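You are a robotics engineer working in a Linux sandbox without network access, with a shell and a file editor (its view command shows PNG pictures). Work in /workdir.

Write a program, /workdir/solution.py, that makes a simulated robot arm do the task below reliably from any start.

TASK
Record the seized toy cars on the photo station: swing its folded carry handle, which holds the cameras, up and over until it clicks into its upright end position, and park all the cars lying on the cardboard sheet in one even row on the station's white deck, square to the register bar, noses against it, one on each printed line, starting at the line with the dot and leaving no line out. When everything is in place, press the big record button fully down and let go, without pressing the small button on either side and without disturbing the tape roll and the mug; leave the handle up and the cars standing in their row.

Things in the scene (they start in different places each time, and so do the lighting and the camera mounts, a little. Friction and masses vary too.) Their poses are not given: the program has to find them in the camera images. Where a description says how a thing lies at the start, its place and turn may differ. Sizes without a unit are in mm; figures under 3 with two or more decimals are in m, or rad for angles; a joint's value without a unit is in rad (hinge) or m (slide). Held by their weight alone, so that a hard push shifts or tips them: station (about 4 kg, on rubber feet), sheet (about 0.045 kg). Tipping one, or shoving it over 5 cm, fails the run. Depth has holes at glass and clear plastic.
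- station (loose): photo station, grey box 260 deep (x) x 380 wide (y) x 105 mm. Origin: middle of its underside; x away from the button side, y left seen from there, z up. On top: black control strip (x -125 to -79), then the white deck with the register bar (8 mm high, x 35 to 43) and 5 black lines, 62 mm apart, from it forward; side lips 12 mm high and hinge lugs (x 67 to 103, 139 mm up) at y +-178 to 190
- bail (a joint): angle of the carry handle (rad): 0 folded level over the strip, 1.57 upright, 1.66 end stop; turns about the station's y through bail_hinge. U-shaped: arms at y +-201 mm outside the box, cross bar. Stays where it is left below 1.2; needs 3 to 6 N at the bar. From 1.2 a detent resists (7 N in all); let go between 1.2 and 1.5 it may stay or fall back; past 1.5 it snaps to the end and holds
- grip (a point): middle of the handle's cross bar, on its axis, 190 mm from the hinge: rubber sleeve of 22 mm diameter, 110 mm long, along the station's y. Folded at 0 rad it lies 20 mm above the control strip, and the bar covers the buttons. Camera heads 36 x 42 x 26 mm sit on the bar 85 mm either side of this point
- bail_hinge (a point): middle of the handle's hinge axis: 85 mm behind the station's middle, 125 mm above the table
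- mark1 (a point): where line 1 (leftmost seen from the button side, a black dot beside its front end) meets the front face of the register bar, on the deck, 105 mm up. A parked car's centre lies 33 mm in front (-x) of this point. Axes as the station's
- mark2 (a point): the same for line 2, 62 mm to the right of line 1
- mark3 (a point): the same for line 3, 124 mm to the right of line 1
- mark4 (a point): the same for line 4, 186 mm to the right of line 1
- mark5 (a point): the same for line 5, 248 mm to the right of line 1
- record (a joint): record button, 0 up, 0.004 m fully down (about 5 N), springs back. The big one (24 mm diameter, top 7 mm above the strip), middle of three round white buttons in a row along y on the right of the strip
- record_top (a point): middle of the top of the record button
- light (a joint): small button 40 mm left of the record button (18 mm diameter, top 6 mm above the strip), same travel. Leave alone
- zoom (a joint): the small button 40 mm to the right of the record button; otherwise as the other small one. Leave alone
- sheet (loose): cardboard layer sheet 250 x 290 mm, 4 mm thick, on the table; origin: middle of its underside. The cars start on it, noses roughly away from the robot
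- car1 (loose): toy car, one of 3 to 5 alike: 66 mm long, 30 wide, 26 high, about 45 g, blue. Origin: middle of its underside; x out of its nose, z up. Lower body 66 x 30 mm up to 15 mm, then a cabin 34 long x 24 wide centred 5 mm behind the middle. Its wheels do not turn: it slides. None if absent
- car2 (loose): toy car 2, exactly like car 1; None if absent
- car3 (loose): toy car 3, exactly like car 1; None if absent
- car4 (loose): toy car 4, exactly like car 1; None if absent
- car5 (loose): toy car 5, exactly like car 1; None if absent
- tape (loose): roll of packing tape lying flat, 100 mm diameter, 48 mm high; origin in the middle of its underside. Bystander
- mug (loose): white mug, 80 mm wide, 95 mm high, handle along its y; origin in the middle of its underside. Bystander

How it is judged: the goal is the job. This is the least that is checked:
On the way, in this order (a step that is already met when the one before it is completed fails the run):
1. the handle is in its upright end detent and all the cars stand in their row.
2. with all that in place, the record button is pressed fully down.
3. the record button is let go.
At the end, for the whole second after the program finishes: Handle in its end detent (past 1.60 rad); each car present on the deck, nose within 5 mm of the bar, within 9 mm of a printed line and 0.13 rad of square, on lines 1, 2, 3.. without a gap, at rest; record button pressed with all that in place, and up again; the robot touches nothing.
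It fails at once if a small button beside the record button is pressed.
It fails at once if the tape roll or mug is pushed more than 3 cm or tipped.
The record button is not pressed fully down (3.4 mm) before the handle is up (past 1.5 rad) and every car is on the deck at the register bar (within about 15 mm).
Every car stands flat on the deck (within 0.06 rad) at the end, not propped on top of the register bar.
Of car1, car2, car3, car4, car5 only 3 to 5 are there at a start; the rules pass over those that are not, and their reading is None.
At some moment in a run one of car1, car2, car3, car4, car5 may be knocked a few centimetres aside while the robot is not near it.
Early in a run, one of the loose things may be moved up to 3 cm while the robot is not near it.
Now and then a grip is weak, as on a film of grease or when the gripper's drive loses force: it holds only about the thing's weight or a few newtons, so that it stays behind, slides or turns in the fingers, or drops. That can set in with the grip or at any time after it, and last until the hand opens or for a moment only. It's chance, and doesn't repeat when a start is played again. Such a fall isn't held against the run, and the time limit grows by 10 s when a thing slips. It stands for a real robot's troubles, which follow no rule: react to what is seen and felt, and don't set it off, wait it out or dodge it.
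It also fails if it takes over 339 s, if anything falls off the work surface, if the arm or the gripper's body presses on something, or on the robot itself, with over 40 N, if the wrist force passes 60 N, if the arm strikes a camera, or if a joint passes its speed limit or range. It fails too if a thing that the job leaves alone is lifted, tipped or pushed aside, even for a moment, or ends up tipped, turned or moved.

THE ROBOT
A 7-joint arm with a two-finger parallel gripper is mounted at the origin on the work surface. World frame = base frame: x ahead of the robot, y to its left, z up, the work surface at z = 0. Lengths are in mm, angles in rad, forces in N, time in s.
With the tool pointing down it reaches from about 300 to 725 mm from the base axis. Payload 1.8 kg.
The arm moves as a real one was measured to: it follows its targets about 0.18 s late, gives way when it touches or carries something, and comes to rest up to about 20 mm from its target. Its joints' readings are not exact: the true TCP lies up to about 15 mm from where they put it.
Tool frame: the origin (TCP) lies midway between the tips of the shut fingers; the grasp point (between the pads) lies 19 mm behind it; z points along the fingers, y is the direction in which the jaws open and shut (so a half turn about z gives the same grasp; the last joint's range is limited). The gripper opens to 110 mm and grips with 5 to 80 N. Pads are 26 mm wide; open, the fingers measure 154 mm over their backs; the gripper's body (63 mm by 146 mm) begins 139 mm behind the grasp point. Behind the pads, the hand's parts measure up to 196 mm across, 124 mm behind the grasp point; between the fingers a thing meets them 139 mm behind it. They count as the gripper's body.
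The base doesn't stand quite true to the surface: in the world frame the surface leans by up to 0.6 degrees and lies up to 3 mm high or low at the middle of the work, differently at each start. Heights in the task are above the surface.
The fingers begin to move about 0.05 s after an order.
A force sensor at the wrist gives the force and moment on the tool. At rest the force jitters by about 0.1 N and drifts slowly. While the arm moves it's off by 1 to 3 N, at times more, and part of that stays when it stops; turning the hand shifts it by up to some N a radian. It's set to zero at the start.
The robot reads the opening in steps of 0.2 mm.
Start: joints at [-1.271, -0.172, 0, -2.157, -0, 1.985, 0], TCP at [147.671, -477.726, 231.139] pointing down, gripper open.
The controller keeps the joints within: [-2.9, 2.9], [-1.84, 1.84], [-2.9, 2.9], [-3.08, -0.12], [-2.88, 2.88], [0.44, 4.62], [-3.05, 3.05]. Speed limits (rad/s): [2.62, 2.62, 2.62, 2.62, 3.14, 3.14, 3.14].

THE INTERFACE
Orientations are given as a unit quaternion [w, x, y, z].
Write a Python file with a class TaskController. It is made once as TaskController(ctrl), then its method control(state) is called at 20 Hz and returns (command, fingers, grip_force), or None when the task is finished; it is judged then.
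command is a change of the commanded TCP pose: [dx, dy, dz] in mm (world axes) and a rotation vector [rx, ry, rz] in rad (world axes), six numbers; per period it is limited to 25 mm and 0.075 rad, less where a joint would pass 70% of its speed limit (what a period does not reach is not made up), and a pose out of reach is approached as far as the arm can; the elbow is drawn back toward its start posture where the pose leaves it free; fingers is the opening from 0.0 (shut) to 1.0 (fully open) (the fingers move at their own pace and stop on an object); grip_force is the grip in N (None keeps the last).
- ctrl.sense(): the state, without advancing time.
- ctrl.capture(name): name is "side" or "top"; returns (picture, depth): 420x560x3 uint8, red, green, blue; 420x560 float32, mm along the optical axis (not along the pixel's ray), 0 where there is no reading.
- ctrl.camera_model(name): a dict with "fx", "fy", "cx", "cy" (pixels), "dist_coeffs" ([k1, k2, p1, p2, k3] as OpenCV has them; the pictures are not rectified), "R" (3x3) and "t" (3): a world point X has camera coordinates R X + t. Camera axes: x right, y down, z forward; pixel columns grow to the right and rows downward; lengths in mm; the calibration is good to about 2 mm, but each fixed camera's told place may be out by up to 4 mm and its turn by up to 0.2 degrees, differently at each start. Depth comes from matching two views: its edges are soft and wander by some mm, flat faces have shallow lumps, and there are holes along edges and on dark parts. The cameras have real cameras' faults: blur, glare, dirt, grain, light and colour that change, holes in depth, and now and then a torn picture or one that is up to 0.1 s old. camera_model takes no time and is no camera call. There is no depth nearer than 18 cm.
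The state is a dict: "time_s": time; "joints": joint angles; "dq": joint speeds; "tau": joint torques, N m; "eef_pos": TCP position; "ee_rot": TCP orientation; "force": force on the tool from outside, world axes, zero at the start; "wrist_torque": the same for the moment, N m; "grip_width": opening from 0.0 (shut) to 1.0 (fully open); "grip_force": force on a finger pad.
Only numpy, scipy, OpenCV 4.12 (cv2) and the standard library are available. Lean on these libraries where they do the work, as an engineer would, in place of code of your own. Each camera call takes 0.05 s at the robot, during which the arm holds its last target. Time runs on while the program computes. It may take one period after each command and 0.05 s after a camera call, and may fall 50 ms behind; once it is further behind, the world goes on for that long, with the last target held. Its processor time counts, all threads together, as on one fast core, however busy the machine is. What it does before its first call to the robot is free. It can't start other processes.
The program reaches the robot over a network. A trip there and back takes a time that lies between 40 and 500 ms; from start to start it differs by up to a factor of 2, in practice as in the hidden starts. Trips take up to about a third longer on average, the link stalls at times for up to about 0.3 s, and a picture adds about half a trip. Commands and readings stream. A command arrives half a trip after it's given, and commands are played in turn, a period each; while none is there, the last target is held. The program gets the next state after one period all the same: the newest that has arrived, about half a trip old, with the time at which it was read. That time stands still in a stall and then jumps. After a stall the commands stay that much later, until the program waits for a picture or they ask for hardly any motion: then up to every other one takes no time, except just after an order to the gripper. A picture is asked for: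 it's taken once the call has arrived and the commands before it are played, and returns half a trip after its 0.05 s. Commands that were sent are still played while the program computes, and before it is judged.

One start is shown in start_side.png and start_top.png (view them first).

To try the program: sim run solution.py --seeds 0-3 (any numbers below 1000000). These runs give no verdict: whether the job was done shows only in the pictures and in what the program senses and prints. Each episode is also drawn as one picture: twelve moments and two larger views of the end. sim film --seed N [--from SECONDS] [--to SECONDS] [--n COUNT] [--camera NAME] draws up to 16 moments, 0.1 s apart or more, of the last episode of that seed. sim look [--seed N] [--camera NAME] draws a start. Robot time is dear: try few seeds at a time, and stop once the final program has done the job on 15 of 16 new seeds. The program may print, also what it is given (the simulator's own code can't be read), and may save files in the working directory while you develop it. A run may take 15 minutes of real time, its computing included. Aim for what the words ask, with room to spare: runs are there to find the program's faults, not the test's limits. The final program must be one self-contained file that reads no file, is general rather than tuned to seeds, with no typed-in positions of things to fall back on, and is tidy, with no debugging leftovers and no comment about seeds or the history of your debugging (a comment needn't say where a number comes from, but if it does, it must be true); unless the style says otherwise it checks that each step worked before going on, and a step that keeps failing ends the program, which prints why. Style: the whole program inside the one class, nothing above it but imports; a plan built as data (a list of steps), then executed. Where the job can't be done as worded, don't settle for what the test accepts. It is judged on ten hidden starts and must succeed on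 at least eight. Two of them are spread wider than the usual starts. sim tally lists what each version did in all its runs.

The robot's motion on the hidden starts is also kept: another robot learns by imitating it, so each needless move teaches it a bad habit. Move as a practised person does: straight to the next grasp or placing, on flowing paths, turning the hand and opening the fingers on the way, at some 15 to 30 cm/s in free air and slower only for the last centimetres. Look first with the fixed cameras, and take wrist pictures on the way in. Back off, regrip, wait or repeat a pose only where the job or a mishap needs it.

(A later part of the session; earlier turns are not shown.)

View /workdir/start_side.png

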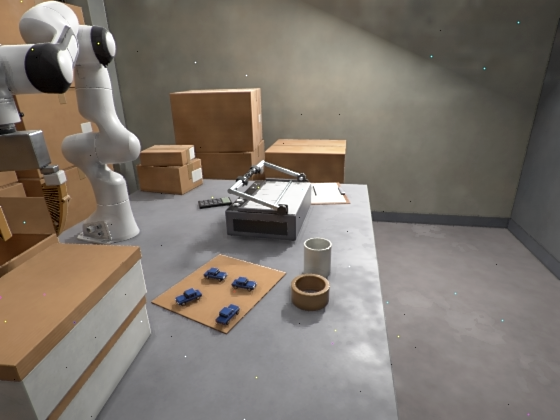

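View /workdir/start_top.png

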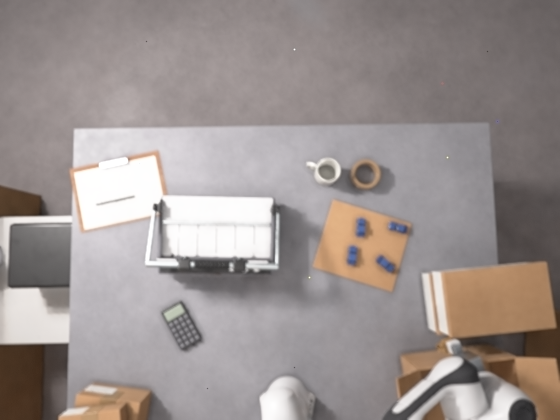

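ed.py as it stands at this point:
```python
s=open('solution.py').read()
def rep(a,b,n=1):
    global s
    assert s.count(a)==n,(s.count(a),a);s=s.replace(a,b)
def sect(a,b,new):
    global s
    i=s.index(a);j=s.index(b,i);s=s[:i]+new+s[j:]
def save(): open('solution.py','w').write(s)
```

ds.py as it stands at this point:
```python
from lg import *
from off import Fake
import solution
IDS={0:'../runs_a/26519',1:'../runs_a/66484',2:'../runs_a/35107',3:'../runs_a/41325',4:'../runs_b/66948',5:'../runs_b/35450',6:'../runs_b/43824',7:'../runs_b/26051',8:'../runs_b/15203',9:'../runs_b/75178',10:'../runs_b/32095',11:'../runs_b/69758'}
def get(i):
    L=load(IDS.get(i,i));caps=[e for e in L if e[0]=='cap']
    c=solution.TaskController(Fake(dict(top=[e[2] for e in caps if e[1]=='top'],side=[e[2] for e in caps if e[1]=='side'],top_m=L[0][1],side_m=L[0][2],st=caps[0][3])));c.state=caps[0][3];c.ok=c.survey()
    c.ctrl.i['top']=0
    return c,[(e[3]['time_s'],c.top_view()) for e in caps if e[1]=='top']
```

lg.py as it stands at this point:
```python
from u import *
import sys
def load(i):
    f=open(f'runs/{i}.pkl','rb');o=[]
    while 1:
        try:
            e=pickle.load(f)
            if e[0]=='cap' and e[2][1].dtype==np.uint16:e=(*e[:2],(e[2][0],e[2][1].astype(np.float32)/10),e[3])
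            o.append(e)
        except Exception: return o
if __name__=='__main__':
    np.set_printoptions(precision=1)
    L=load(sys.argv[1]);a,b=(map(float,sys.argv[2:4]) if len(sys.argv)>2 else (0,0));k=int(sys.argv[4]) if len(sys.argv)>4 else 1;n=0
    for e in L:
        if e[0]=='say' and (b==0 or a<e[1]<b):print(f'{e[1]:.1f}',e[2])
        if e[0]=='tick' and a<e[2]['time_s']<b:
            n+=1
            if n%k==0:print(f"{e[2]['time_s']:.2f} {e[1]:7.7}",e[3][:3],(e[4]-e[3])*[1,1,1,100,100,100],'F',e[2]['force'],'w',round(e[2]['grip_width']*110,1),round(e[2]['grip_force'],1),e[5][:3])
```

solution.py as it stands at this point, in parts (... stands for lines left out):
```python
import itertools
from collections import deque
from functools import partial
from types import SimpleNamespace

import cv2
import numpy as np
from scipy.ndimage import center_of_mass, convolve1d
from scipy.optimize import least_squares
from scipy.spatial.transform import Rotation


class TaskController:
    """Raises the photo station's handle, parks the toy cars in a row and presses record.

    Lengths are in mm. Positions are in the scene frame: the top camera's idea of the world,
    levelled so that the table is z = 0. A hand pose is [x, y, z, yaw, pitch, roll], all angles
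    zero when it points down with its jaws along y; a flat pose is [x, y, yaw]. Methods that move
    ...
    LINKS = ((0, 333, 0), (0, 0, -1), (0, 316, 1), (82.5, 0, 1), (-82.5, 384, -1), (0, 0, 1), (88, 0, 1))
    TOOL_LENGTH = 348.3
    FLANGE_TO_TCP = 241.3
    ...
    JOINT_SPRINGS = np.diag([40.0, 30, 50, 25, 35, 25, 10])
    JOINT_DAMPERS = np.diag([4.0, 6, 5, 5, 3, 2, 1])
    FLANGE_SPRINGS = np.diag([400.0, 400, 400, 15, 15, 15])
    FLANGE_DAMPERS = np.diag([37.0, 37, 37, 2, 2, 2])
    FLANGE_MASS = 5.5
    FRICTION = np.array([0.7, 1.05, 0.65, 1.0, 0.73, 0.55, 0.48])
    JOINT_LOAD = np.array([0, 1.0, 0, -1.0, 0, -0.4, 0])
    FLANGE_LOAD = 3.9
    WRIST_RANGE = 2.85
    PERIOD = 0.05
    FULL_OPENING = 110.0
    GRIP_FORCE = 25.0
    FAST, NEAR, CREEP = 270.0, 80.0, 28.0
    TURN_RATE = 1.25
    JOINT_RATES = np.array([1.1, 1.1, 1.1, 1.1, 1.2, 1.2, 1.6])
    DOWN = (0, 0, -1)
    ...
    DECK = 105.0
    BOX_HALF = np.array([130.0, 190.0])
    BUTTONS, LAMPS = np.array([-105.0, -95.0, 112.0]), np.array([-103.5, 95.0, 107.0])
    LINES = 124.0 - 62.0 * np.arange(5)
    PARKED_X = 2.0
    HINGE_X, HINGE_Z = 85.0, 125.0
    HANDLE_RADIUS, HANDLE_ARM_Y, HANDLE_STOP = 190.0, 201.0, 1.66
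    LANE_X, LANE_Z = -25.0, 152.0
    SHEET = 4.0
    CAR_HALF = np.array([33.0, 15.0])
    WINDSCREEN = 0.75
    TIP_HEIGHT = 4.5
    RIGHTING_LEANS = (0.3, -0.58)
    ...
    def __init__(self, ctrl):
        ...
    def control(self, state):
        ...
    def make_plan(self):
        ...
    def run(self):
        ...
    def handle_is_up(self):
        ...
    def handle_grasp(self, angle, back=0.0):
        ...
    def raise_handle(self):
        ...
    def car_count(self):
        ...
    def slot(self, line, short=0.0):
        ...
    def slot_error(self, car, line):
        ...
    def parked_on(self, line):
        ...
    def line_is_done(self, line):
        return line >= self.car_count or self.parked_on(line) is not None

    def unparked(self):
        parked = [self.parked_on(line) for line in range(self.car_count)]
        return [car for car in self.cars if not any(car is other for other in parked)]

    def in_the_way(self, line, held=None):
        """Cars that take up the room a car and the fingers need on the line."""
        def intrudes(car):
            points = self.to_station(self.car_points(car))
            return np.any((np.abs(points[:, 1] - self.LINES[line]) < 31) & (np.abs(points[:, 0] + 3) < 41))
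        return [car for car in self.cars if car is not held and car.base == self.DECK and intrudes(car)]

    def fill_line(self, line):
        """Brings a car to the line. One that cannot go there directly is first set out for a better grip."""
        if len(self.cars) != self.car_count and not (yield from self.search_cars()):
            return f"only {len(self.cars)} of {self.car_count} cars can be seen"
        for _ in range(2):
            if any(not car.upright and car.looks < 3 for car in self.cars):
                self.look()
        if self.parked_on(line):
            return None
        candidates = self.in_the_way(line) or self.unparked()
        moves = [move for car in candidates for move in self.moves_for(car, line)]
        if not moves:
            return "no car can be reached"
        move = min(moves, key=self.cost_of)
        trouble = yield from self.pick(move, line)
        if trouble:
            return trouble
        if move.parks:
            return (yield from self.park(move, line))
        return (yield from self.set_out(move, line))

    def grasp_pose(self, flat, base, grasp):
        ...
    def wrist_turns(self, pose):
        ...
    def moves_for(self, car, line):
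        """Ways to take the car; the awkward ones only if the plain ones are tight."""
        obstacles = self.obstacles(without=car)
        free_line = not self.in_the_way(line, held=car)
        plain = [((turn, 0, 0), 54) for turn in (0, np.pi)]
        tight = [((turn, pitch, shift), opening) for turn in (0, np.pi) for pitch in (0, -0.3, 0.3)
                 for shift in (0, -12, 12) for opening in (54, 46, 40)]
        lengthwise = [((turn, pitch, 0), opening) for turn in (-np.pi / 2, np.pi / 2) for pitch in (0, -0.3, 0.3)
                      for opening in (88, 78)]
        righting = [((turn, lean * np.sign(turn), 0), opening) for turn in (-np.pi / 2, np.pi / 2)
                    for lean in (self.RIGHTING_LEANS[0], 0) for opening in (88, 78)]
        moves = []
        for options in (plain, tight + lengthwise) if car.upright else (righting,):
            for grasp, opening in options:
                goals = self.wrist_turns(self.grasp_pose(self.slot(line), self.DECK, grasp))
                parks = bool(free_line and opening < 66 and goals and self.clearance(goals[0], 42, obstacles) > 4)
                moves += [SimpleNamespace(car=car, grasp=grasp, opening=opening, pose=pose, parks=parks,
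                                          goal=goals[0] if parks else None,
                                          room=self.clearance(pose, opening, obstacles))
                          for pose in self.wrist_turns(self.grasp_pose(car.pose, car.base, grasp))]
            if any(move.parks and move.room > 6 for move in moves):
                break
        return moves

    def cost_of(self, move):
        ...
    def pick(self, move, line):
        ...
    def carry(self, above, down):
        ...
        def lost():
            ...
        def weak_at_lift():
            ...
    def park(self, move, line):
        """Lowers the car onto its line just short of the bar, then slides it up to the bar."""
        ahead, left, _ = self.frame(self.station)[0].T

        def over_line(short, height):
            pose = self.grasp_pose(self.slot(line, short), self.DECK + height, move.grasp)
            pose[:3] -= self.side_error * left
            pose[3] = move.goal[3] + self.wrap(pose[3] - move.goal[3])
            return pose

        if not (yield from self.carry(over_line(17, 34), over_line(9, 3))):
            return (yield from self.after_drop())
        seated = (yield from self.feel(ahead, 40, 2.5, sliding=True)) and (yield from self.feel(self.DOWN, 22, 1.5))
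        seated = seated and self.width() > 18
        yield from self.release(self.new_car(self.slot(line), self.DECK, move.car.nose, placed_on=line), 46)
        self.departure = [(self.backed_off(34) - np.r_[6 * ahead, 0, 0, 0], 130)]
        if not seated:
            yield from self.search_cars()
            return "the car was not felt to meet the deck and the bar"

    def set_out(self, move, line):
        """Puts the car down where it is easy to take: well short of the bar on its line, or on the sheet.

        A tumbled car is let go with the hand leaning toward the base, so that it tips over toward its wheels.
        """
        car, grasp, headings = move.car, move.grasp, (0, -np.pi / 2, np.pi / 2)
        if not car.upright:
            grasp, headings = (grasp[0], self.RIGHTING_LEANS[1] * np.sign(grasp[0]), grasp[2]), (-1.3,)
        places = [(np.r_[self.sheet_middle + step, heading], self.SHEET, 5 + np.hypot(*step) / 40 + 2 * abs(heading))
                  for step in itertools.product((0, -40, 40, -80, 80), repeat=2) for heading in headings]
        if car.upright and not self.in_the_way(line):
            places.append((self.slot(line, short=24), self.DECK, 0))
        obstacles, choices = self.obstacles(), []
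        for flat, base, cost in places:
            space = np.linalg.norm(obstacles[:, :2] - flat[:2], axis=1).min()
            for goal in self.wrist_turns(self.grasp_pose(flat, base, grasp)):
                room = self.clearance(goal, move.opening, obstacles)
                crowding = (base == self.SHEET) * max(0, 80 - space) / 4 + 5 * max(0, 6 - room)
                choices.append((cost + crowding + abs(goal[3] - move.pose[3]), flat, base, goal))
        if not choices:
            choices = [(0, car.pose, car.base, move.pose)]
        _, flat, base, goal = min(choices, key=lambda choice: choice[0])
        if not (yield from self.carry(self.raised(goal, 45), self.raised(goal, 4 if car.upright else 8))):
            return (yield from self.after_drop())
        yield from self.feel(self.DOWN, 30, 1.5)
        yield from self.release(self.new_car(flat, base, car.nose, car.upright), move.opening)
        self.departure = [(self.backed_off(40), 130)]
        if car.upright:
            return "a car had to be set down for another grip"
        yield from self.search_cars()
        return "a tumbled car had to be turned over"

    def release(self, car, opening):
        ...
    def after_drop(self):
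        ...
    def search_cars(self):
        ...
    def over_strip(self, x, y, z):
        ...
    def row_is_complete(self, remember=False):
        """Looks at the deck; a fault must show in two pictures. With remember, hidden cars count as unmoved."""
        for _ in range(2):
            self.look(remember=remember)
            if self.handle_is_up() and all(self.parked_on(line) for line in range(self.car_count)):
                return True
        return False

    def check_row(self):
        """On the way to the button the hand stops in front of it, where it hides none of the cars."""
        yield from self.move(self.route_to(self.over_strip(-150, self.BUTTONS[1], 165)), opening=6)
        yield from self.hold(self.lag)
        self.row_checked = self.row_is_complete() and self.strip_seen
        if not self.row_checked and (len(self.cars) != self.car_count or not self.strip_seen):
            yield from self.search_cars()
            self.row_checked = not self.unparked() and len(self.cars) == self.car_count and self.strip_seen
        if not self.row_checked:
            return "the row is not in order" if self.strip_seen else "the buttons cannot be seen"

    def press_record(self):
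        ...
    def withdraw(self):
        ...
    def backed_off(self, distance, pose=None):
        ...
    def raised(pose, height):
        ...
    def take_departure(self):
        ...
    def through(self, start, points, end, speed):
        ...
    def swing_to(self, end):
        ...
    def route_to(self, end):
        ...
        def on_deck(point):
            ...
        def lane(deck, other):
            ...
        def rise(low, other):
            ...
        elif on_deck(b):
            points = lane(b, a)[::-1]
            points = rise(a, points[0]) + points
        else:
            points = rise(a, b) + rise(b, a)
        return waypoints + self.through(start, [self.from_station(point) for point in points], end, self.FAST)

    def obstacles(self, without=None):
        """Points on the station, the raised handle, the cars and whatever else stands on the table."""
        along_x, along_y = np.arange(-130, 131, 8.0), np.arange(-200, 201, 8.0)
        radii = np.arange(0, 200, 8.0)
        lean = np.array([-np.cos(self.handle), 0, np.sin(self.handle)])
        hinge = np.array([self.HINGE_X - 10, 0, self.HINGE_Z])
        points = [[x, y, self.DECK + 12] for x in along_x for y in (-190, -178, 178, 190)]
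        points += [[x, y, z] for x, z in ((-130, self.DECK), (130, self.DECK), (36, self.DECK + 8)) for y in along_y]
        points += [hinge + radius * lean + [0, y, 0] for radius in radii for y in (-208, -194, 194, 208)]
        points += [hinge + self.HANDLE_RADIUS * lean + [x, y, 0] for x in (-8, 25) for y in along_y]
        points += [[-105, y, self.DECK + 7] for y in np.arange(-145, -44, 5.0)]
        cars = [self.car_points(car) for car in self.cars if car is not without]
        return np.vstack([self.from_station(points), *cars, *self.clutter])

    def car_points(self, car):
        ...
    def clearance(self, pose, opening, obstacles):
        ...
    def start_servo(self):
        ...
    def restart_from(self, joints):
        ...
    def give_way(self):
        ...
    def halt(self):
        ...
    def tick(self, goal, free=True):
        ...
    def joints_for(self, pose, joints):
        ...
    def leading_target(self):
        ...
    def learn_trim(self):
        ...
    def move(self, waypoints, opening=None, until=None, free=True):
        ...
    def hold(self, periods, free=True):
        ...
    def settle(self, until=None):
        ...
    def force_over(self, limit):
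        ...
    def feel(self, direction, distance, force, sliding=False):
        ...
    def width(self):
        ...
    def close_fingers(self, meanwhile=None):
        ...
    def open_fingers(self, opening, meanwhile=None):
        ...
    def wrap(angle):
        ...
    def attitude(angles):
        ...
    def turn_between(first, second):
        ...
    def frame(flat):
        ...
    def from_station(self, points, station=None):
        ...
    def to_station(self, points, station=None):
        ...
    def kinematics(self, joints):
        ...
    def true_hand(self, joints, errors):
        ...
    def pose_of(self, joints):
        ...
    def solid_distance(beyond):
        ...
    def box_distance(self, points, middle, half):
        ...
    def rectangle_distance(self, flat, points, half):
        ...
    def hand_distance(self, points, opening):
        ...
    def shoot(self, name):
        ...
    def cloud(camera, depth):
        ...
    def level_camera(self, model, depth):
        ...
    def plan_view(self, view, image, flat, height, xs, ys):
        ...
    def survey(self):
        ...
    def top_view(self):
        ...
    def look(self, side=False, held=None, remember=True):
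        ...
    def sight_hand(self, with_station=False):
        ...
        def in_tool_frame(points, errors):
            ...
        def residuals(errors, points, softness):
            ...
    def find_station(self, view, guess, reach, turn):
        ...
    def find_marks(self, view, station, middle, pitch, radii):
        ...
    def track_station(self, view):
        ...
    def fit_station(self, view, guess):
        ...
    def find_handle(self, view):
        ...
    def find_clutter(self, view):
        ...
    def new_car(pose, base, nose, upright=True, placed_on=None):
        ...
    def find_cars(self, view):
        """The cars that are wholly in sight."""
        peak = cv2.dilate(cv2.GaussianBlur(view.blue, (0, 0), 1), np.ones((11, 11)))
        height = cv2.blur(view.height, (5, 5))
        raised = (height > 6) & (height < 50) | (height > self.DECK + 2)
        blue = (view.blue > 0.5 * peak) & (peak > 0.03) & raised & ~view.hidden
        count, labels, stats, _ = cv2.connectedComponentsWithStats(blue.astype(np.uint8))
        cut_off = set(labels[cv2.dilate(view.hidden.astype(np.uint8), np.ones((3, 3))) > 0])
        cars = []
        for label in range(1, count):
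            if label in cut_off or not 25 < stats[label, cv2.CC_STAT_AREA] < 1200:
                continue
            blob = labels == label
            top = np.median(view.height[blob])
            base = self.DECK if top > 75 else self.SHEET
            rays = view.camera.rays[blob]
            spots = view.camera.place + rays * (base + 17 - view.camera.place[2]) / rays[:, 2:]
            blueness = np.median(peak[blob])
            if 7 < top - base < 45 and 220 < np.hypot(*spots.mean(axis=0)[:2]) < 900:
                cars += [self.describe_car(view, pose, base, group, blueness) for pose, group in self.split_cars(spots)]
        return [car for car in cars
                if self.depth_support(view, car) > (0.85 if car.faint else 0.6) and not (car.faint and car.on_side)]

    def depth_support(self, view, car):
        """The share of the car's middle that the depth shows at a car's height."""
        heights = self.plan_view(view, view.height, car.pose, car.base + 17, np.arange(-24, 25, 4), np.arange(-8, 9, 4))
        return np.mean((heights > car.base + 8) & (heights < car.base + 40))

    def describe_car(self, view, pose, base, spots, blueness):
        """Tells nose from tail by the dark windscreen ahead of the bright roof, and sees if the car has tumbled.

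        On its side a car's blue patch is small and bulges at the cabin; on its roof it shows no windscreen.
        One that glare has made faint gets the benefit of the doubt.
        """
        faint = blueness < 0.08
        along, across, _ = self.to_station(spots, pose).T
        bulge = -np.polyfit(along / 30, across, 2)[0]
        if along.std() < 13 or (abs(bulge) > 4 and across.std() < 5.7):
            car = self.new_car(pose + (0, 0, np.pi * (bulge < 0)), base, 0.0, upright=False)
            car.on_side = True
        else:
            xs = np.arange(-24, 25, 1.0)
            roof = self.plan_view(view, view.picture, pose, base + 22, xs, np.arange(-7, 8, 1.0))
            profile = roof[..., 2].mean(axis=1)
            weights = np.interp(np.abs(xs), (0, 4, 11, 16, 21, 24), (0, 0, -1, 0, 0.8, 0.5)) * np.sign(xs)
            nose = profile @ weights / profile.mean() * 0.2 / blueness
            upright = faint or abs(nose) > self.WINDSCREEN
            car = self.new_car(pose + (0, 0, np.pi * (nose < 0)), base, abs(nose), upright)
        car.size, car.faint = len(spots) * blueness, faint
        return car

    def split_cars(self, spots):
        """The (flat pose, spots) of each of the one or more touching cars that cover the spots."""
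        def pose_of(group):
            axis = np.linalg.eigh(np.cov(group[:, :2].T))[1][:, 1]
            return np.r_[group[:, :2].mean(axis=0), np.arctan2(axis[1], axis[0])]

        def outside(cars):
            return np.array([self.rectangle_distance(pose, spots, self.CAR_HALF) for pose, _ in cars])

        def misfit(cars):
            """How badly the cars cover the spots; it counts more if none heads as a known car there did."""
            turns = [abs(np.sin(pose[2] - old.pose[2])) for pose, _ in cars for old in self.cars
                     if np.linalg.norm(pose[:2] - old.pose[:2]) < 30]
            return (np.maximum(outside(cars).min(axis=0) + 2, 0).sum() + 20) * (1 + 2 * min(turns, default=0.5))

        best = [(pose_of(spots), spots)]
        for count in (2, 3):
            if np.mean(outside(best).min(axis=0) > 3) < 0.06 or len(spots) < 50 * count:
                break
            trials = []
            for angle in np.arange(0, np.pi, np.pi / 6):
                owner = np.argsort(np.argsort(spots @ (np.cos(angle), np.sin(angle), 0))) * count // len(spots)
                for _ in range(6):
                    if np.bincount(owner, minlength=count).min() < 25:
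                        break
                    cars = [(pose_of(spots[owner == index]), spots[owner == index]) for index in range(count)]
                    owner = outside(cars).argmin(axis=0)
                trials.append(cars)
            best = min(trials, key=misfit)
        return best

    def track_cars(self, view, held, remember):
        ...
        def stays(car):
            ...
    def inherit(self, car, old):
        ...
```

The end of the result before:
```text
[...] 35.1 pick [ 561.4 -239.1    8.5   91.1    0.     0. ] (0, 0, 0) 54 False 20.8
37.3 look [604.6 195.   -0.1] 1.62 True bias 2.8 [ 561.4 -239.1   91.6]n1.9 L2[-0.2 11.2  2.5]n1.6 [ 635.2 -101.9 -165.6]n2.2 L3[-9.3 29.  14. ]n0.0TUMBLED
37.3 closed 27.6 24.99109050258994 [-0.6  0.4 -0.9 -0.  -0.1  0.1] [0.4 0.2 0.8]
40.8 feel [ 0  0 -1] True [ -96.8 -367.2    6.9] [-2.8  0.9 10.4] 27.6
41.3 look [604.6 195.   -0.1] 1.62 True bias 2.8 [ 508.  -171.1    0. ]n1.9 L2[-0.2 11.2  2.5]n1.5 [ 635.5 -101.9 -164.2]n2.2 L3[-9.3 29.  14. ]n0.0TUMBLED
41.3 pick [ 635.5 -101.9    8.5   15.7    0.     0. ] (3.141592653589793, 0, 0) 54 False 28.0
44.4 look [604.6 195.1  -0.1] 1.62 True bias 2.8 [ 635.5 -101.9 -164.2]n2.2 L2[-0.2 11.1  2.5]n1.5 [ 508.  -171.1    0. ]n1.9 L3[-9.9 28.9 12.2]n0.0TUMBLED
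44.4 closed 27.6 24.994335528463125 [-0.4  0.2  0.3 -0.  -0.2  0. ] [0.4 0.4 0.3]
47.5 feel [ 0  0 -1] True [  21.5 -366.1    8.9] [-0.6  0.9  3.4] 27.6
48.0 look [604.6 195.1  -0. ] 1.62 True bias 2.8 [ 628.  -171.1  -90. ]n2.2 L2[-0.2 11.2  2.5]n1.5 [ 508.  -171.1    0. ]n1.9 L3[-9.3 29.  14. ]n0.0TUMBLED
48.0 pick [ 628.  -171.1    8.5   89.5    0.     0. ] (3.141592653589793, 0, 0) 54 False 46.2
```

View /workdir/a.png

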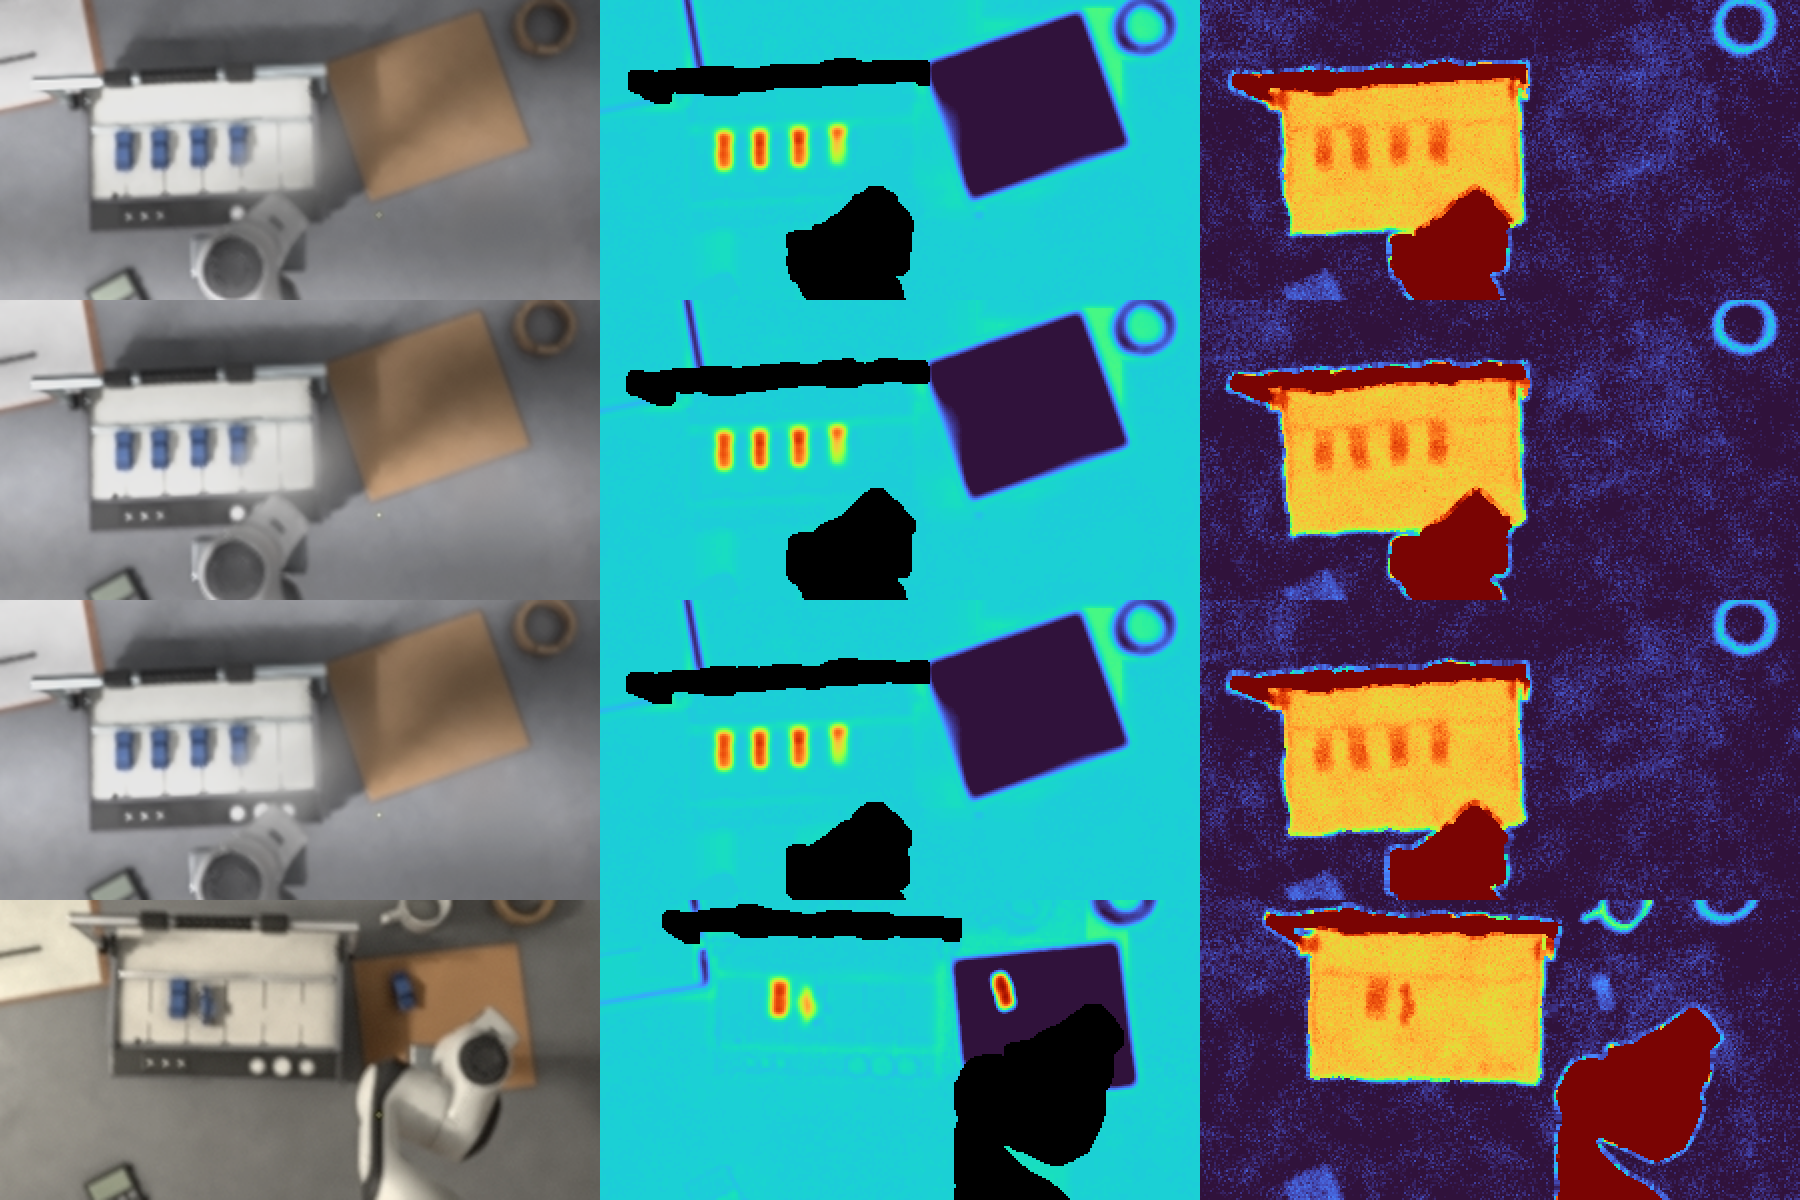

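```bash
cd /workdir && cp runs/*.pkl runs_c/; cp solution.py v_a.py; cat > e8.py <<'E'
from ed import *
rep('''from scipy.spatial.transform import Rotation
''','''from scipy.spatial.transform import Rotation
from scipy.special import ndtr
''')
rep('''            xs = np.arange(-24, 25, 1.0)
''','''            pose = self.refine_car(view, pose, base) if alone else pose
            xs = np.arange(-24, 25, 1.0)
''')
rep("def describe_car(self, view, pose, base, spots, blueness):","def describe_car(self, view, pose, base, spots, blueness, alone):")
rep('''                cars += [self.describe_car(view, pose, base, group, blueness) for pose, group in self.split_cars(spots)]
''','''                parts = self.split_cars(spots)
                cars += [self.describe_car(view, pose, base, group, blueness, len(parts) == 1) for pose, group in parts]
''')
rep('''    def split_cars(''','''    def refine_car(self, view, pose, base):
        """Fits a blurred rectangle to the car's blueness, which dirt or glare may fade toward one end."""
        xs, ys = np.arange(-45, 46, 3.0), np.arange(-21, 22, 3.0)
        patch = self.plan_view(view, view.blue, pose, base + 17, xs, ys).clip(0).ravel()
        grid = np.array(list(itertools.product(xs, ys, [0])))

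        def residuals(fit):
            spots = self.to_station(grid, fit[:3])[:, :2]
            shape = ndtr((fit[3:5] - np.abs(spots)) / fit[5]).prod(axis=1)
            design = np.c_[shape, shape * spots[:, 0], 1 - shape]
            return design @ np.linalg.lstsq(design, patch, rcond=None)[0] - patch

        fit = least_squares(residuals, [0, 0, 0, 30, 13, 4], method="lm", x_scale=(1, 1, 0.03, 1, 1, 1), ftol=1e-3).x
        if np.any(np.abs(fit[:3]) > (8, 4, 0.2)):
            return pose
        return np.r_[self.from_station([*fit[:2], 0], pose)[:2], pose[2] + fit[2]]

    def split_cars(''')
save()
E
python3 e8.py; cat > st5.py <<'E'
from ds import *
import time
T=solution.TaskController;rf=T.refine_car
for i in [0,2,5,9,11]+'41241 69758 82144 48484 30604 15203'.split():
    c,vs=get(i);print(i)
    for mode in (0,1):
        T.refine_car=rf if mode else (lambda s,v,p,b:p)
        E={};N=[];S={};tt=0
        for t,v in vs[1:]:
            if t>8:c.handle=1.6;c.track_station(v)
            t0=time.process_time();f=c.find_cars(v);tt=max(tt,time.process_time()-t0)
            for x in f:
                N.append(x.nose)
                if x.base>50:
                    l=int(np.argmin(abs(c.LINES-c.to_station([*x.pose[:2],0])[1])));e=c.slot_error(x,l)*[1,1,100]
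                    if abs(e[0])<12 and abs(e[1])<12: E.setdefault(l,[]).append(e)
                else: S.setdefault(tuple(np.round(x.pose[:2]/25)),[]).append(np.r_[x.pose[:2],100*((x.pose[2]+1)%np.pi)])
        A=np.vstack(list(E.values()));print('  ',A.min(0),A.max(0),'sd',np.mean([np.std(e,0) for e in E.values()],0),'sheet',np.median([np.std(e,0) for e in S.values() if len(e)>2],0),'nose',np.percentile(N,[0,5,50]),round(tt,3))
E
python3 st5.py
```

```text
0
   [-0.8  -3.56 -2.34] [1.08 3.3  3.79] sd [0.13 0.13 0.47] sheet [0.21 0.17 0.39] nose [1.13 1.27 1.61] 0.029
   [ 0.56 -3.5  -1.91] [1.99 3.1  3.02] sd [0.05 0.14 0.19] sheet [0.09 0.14 0.22] nose [1.15 1.32 1.57] 0.089
2
   [-0.79 -8.04 -6.27] [1.17 2.67 3.75] sd [0.41 1.65 1.64] sheet [0.2  0.17 0.66] nose [1.17 1.31 1.84] 0.017
   [-0.37 -7.72 -4.98] [1.28 2.74 0.95] sd [0.27 1.59 1.12] sheet [0.23 0.13 0.78] nose [1.17 1.31 1.81] 0.04
5
   [-1.55 -4.65 -3.17] [0.54 1.85 2.71] sd [0.29 0.17 0.5 ] sheet [0.25 0.15 1.04] nose [1.03 1.12 1.57] 0.02
   [-0.38 -4.59 -0.44] [0.45 1.78 2.13] sd [0.18 0.1  0.31] sheet [0.08 0.1  0.53] nose [1.09 1.17 1.56] 0.079
9
   [-1.97 -5.95 -4.74] [1.65 5.74 4.81] sd [0.57 0.5  1.8 ] sheet [0.17 0.33 1.27] nose [0.76 1.12 1.76] 0.033
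   [-1.37 -5.8  -4.82] [0.61 5.67 4.2 ] sd [0.45 0.41 1.43] sheet [0.13 0.2  1.08] nose [0.91 1.11 1.73] 0.076
11
   [-5.64 -6.1  -6.28] [2.01 3.39 1.36] sd [0.99 1.1  1.63] sheet [0.33 0.24 0.72] nose [0.91 1.24 1.51] 0.03
   [-0.46 -5.92 -7.47] [1.87 3.6  0.4 ] sd [0.5  1.14 1.25] sheet [0.16 0.16 0.56] nose [1.07 1.25 1.57] 0.127
41241
   [-0.46 -2.52 -6.9 ] [ 4.74  2.69 -0.53] sd [0.29 0.25 0.64] sheet [0.33 0.09 0.68] nose [0.46 0.6  1.5 ] 0.061
   [-1.17 -2.39 -4.79] [ 1.05  2.92 -1.21] sd [0.14 0.27 0.44] sheet [0.2  0.16 0.63] nose [1.06 1.13 1.45] 0.135
69758
   [  -8.57   -1.16 -313.72] [1.12 3.4  1.28] sd [ 1.14  0.22 25.63] sheet [0.22 0.32 1.32] nose [0.27 1.17 1.54] 0.024
   [-0.75 -1.29 -4.64] [1.53 3.53 1.02] sd [0.23 0.29 1.02] sheet [0.23 0.13 0.76] nose [1.18 1.32 1.57] 0.057
82144
   [-1.41 -0.85 -2.5 ] [-0.2   0.45  6.27] sd [0.19 0.11 0.72] sheet [0.4  0.21 1.7 ] nose [1.14 1.2  1.83] 0.016
   [-1.49 -0.55 -0.95] [-0.07  0.64  4.02] sd [0.3  0.14 0.67] sheet [0.16 0.11 0.74] nose [1.08 1.19 1.83] 0.039
48484
   [-0.8   0.61 -2.34] [0.92 1.85 0.72] sd [0.19 0.21 0.91] sheet [0.52 0.44 1.26] nose [1.25 1.3  1.78] 0.018
   [ 0.    0.71 -1.01] [0.76 2.13 0.95] sd [0.08 0.22 0.3 ] sheet [0.34 0.22 0.69] nose [1.23 1.3  1.76] 0.06
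30604
   [-1.26 -0.4  -1.52] [0.38 2.75 3.24] sd [0.16 0.11 0.45] sheet [0.08 0.14 0.88] nose [1.39 1.45 1.96] 0.025
   [-1.23 -0.02 -1.18] [0.12 3.   2.73] sd [0.16 0.09 0.29] sheet [0.07 0.11 0.57] nose [1.35 1.47 1.92] 0.068
15203
   [-0.84 -2.8  -1.68] [0.25 1.69 1.11] sd [0.09 0.13 0.54] sheet [0.28 0.31 0.55] nose [1.75 1.8  1.93] 0.029
   [-0.28 -2.94 -2.05] [ 0.99  2.24 -0.41] sd [0.1  0.16 0.2 ] sheet [0.18 0.21 0.94] nose [1.72 1.74 1.95] 0.058
```

```bash
cd /workdir && cat > e9.py <<'E'
from ed import *
rep('''        fit = least_squares(residuals, [0, 0, 0, 30, 13, 4], method="lm", x_scale=(1, 1, 0.03, 1, 1, 1), ftol=1e-3).x
''','''        fit = least_squares(residuals, [0, 0, 0, 30, 13, 4], method="lm", x_scale=(1, 1, 0.03, 1, 1, 1),
                            ftol=1e-2, max_nfev=60).x
''')
sect('    def in_the_way(','    def fill_line(','''    def in_the_way(self, line, held=None):
        """Stray cars that take up the room a car and the fingers need on the line."""
        def intrudes(car):
            points = self.to_station(self.car_points(car))
            return np.any((np.abs(points[:, 1] - self.LINES[line]) < 37) & (np.abs(points[:, 0] + 3) < 41))
        return [car for car in self.unparked() if car is not held and car.base == self.DECK and intrudes(car)]

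''')
rep("        obstacles = self.obstacles(without=car)\n","        obstacles, fixtures = self.obstacles([other for other in self.cars if other is not car]), self.obstacles([])\n")
rep("self.clearance(goals[0], 42, obstacles) > 4","self.clearance(goals[0], 42, fixtures) > 4")
rep("obstacles, choices = self.obstacles(), []","obstacles, choices = self.obstacles(self.cars), []")
rep('''    def obstacles(self, without=None):
        """Points on the station, the raised handle, the cars and''','''    def obstacles(self, cars):
        """Points on the station, the raised handle, these cars and''')
rep('''        cars = [self.car_points(car) for car in self.cars if car is not without]
        return np.vstack([self.from_station(points), *cars, *self.clutter])''','''        return np.vstack([self.from_station(points), *map(self.car_points, cars), *self.clutter])''')
rep('''        if not (yield from self.carry(over_line(17, 34), over_line(9, 3))):
            return (yield from self.after_drop())
''','''        above, down = over_line(17, 34), over_line(9, 3)
        held = yield from self.carry(above, down)
        if held and self.goal[2] > down[2] + 9:
            print(f"{self.state['time_s']:.1f} s: the car came down on something; looking at the line.")
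            self.departure = [(self.raised(self.goal, 25), 130)]
            yield from self.clear_view()
            self.look()
            if self.in_the_way(line):
                return (yield from self.set_out(move, line))
            held = self.width() > 18 and (yield from self.carry(above, down))
        if not held:
            return (yield from self.after_drop())
''')
rep('''    def check_row(self):
        """On the way to the button the hand stops in front of it, where it hides none of the cars."""
        yield from self.move(self.route_to(self.over_strip(-150, self.BUTTONS[1], 165)), opening=6)
        yield from self.hold(self.lag)
''','''    def clear_view(self, opening=None):
        """Takes the hand to just in front of the record button, where it hides none of the deck."""
        yield from self.move(self.route_to(self.over_strip(-150, self.BUTTONS[1], 165)), opening)
        yield from self.hold(self.lag)

    def check_row(self):
        yield from self.clear_view(opening=6)
''')
save()
E
python3 e9.py; awk 'length>120{print FILENAME": "FNR": "length}' solution.py; python3 lg.py 49810 28.9 30 | cut -c1-150; python3 st5.py | tail -18; sed -n '/def carry/,/def release/p' solution.py
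```

```text
28.91 move    [582.7 218.  149.1] [ -3.4 -94.3   3.2  18.7  -0.6   0.3] F [-0.6  1.   0.1] w 27.9 25.0 [0.5 0.9 0.1]
28.96 move    [584.2 228.8 147.3] [ -4.7 -91.7   4.8  18.2  -0.6   0.3] F [ 0.1 -0.6  0.3] w 27.9 25.0 [0.5 0.9 0.1]
29.01 move    [585.9 238.1 145.1] [ -6.3 -87.6   6.9  17.5  -0.6   0.3] F [-0.4  0.7 -0.6] w 27.9 25.0 [0.5 0.9 0.1]
29.06 move    [587.7 245.6 142.3] [ -7.9 -81.7   9.5  16.4  -0.5   0.3] F [0.1 1.  0.1] w 27.9 25.0 [0.5 0.9 0.1]
29.10 move    [589.4 251.2 139.1] [ -9.5 -76.2  12.5  15.3  -0.5   0.3] F [-0.4  1.1 -0.2] w 27.9 25.0 [0.5 0.9 0.1]
29.16 move    [591.1 255.  135.6] [-10.6 -64.7  15.6  13.   -0.5   0.3] F [-0.4  0.8  0.1] w 27.9 25.0 [0.5 0.9 0.1]
29.21 move    [592.5 257.4 132. ] [-11.3 -54.3  18.7  10.8  -0.5   0.2] F [-1.5  1.5  0.4] w 27.9 25.0 [0.5 0.9 0.1]
29.26 move    [593.7 258.5 128.3] [-11.6 -43.6  21.3   8.6  -0.5   0.2] F [-0.8  0.4 -0.5] w 27.9 25.0 [0.5 0.9 0.1]
29.30 move    [594.7 259.  124.8] [-11.5 -35.   23.6   6.8  -0.5   0.1] F [ 0.5  1.5 -0.3] w 27.9 25.0 [0.5 0.9 0.1]
29.36 move    [595.6 259.1 121.6] [-10.6 -24.   24.4   4.4  -0.4   0.1] F [-0.4  0.9  0.1] w 27.9 25.0 [0.5 0.9 0.1]
29.41 move    [596.3 259.1 118.9] [ -9.6 -16.2  24.4   2.8  -0.4  -0. ] F [ 0.6  1.4 -0.1] w 27.9 25.0 [0.5 0.9 0.1]
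29.46 move    [596.9 259.1 116.6] [ -8.4 -10.3  23.3   1.5  -0.3  -0.2] F [ 1.2  0.8 -0.4] w 27.9 25.0 [0.5 0.9 0.1]
29.51 move    [597.3 259.1 114.9] [-7.4 -6.3 21.1  0.6 -0.1 -0.3] F [ 0.2  1.  -0.1] w 27.9 25.0 [0.6 0.9 0.2]
29.6 feel [ 1. -0.  0.] True [-13.3  59.9 133.5] [-7.1 -2.6 21.1] 27.9
29.6 feel [ 0  0 -1] True [-13.3  59.9 133.5] [-7.1 -2.6 21.1] 27.9
29.55 hold    [591.4 254.9 133.5] [0. 0. 0. 0. 0. 0.] F [-7.1 -2.6 21.1] w 27.9 25.0 [0.6 0.9 0.2]
29.60 hold    [593.9 256.8 134.1] [0. 0. 0. 0. 0. 0.] F [1.2 0.6 1.4] w 27.6 25.0 [0.6 0.9 0.2]
29.65 hold    [593.9 256.8 134.1] [ 1.6  1.  -0.2 -0.1 -0.2  0.1] F [-0.8 -0.4  5.8] w 27.6 25.0 [0.6 0.9 0.2]
29.71 move    [593.9 256.8 134.1] [ 2.7  1.5 -0.2 -0.1 -0.4  0.2] F [-1.8 -0.2  7.7] w 27.6 25.0 [0.6 0.9 0.2]
41241
   [-0.46 -2.52 -6.9 ] [ 4.74  2.69 -0.53] sd [0.29 0.25 0.64] sheet [0.33 0.09 0.68] nose [0.46 0.6  1.5 ] 0.025
   [-1.17 -2.39 -4.79] [ 1.04  2.92 -1.21] sd [0.14 0.27 0.44] sheet [0.2  0.16 0.63] nose [1.06 1.13 1.45] 0.1
69758
   [  -8.57   -1.16 -313.72] [1.12 3.4  1.28] sd [ 1.14  0.22 25.63] sheet [0.22 0.32 1.32] nose [0.27 1.17 1.54] 0.027
   [-0.76 -1.29 -4.64] [1.53 3.53 1.02] sd [0.23 0.29 1.02] sheet [0.23 0.13 0.76] nose [1.18 1.32 1.57] 0.067
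82144
   [-1.41 -0.85 -2.5 ] [-0.2   0.45  6.27] sd [0.19 0.11 0.72] sheet [0.4  0.21 1.7 ] nose [1.14 1.2  1.83] 0.02
   [-1.5  -0.55 -0.96] [-0.07  0.64  4.02] sd [0.3  0.14 0.67] sheet [0.16 0.11 0.74] nose [1.08 1.19 1.83] 0.076
48484
   [-0.8   0.61 -2.34] [0.92 1.85 0.72] sd [0.19 0.21 0.91] sheet [0.52 0.44 1.26] nose [1.25 1.3  1.78] 0.022
   [ 0.    0.71 -1.01] [0.76 2.13 0.95] sd [0.08 0.22 0.3 ] sheet [0.34 0.22 0.69] nose [1.23 1.3  1.76] 0.058
30604
   [-1.26 -0.4  -1.52] [0.38 2.75 3.24] sd [0.16 0.11 0.45] sheet [0.08 0.14 0.88] nose [1.39 1.45 1.96] 0.033
   [-1.23 -0.02 -1.18] [0.12 3.   2.73] sd [0.16 0.09 0.29] sheet [0.07 0.11 0.57] nose [1.35 1.47 1.92] 0.088
15203
   [-0.84 -2.8  -1.68] [0.25 1.69 1.11] sd [0.09 0.13 0.54] sheet [0.28 0.31 0.55] nose [1.75 1.8  1.93] 0.024
   [-0.28 -2.94 -2.05] [ 0.99  2.24 -0.41] sd [0.1  0.16 0.2 ] sheet [0.18 0.21 0.94] nose [1.72 1.74 1.95] 0.061
    def carry(self, above, down):
        """Takes the held car to just over its place. False if it was lost on the way.

        If the grip gives way as the car is being lifted, it is set back and gripped afresh.
        """
        start, width, bumped = self.goal, self.width(), self.force_over(10)

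        def lost():
            return self.width() < width - 10

        def weak_at_lift():
            rising = self.trail[-1][2] >= self.trail[0][2] and np.linalg.norm(self.goal[:3] - start[:3]) < 20
            return rising and self.state["grip_force"] < 0.3 * self.GRIP_FORCE

        for regrip in (True, True, False, False):
            stopped = yield from self.move([*self.route_to(above), (down, self.NEAR)],
                                           until=lambda: lost() or bumped() or (regrip and weak_at_lift()))
            if stopped and regrip and weak_at_lift() and not lost():
                print(f"{self.state['time_s']:.1f} s: the grip gave way; gripping again.")
                yield from self.move([(start, self.NEAR)])
                yield from self.open_fingers(width + 16)
                yield from self.close_fingers()
                self.departure = [(self.backed_off(40), 150)]
                continue
            if not stopped:
                yield from self.settle(until=lambda: lost() or bumped())
            if lost() or np.linalg.norm((self.goal - down)[:2]) < 15:
                break
            yield from self.move([(self.raised(self.goal, 30), self.NEAR)])
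        return not lost()

    def park(self, move, line):
        """Lowers the car onto its line just short of the bar, then slides it up to the bar."""
        ahead, left, _ = self.frame(self.station)[0].T

        def over_line(short, height):
            pose = self.grasp_pose(self.slot(line, short), self.DECK + height, move.grasp)
            pose[:3] -= self.side_error * left
            pose[3] = move.goal[3] + self.wrap(pose[3] - move.goal[3])
            return pose

        above, down = over_line(17, 34), over_line(9, 3)
        held = yield from self.carry(above, down)
        if held and self.goal[2] > down[2] + 9:
            print(f"{self.state['time_s']:.1f} s: the car came down on something; looking at the line.")
            self.departure = [(self.raised(self.goal, 25), 130)]
            yield from self.clear_view()
            self.look()
            if self.in_the_way(line):
                return (yield from self.set_out(move, line))
            held = self.width() > 18 and (yield from self.carry(above, down))
        if not held:
            return (yield from self.after_drop())
        seated = (yield from self.feel(ahead, 40, 2.5, sliding=True)) and (yield from self.feel(self.DOWN, 22, 1.5))
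        seated = seated and self.width() > 18
        yield from self.release(self.new_car(self.slot(line), self.DECK, move.car.nose, placed_on=line), 46)
        self.departure = [(self.backed_off(34) - np.r_[6 * ahead, 0, 0, 0], 130)]
        if not seated:
            yield from self.search_cars()
            return "the car was not felt to meet the deck and the bar"

    def set_out(self, move, line):
        """Puts the car down where it is easy to take: well short of the bar on its line, or on the sheet.

        A tumbled car is let go with the hand leaning toward the base, so that it tips over toward its wheels.
        """
        car, grasp, headings = move.car, move.grasp, (0, -np.pi / 2, np.pi / 2)
        if not car.upright:
            grasp, headings = (grasp[0], self.RIGHTING_LEANS[1] * np.sign(grasp[0]), grasp[2]), (-1.3,)
        places = [(np.r_[self.sheet_middle + step, heading], self.SHEET, 5 + np.hypot(*step) / 40 + 2 * abs(heading))
                  for step in itertools.product((0, -40, 40, -80, 80), repeat=2) for heading in headings]
        if car.upright and not self.in_the_way(line):
            places.append((self.slot(line, short=24), self.DECK, 0))
        obstacles, choices = self.obstacles(self.cars), []
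        for flat, base, cost in places:
            space = np.linalg.norm(obstacles[:, :2] - flat[:2], axis=1).min()
            for goal in self.wrist_turns(self.grasp_pose(flat, base, grasp)):
                room = self.clearance(goal, move.opening, obstacles)
                crowding = (base == self.SHEET) * max(0, 80 - space) / 4 + 5 * max(0, 6 - room)
                choices.append((cost + crowding + abs(goal[3] - move.pose[3]), flat, base, goal))
        if not choices:
            choices = [(0, car.pose, car.base, move.pose)]
        _, flat, base, goal = min(choices, key=lambda choice: choice[0])
        if not (yield from self.carry(self.raised(goal, 45), self.raised(goal, 4 if car.upright else 8))):
            return (yield from self.after_drop())
        yield from self.feel(self.DOWN, 30, 1.5)
        yield from self.release(self.new_car(flat, base, car.nose, car.upright), move.opening)
        self.departure = [(self.backed_off(40), 130)]
        if car.upright:
            return "a car had to be set down for another grip"
        yield from self.search_cars()
        return "a tumbled car had to be turned over"

    def release(self, car, opening):
```

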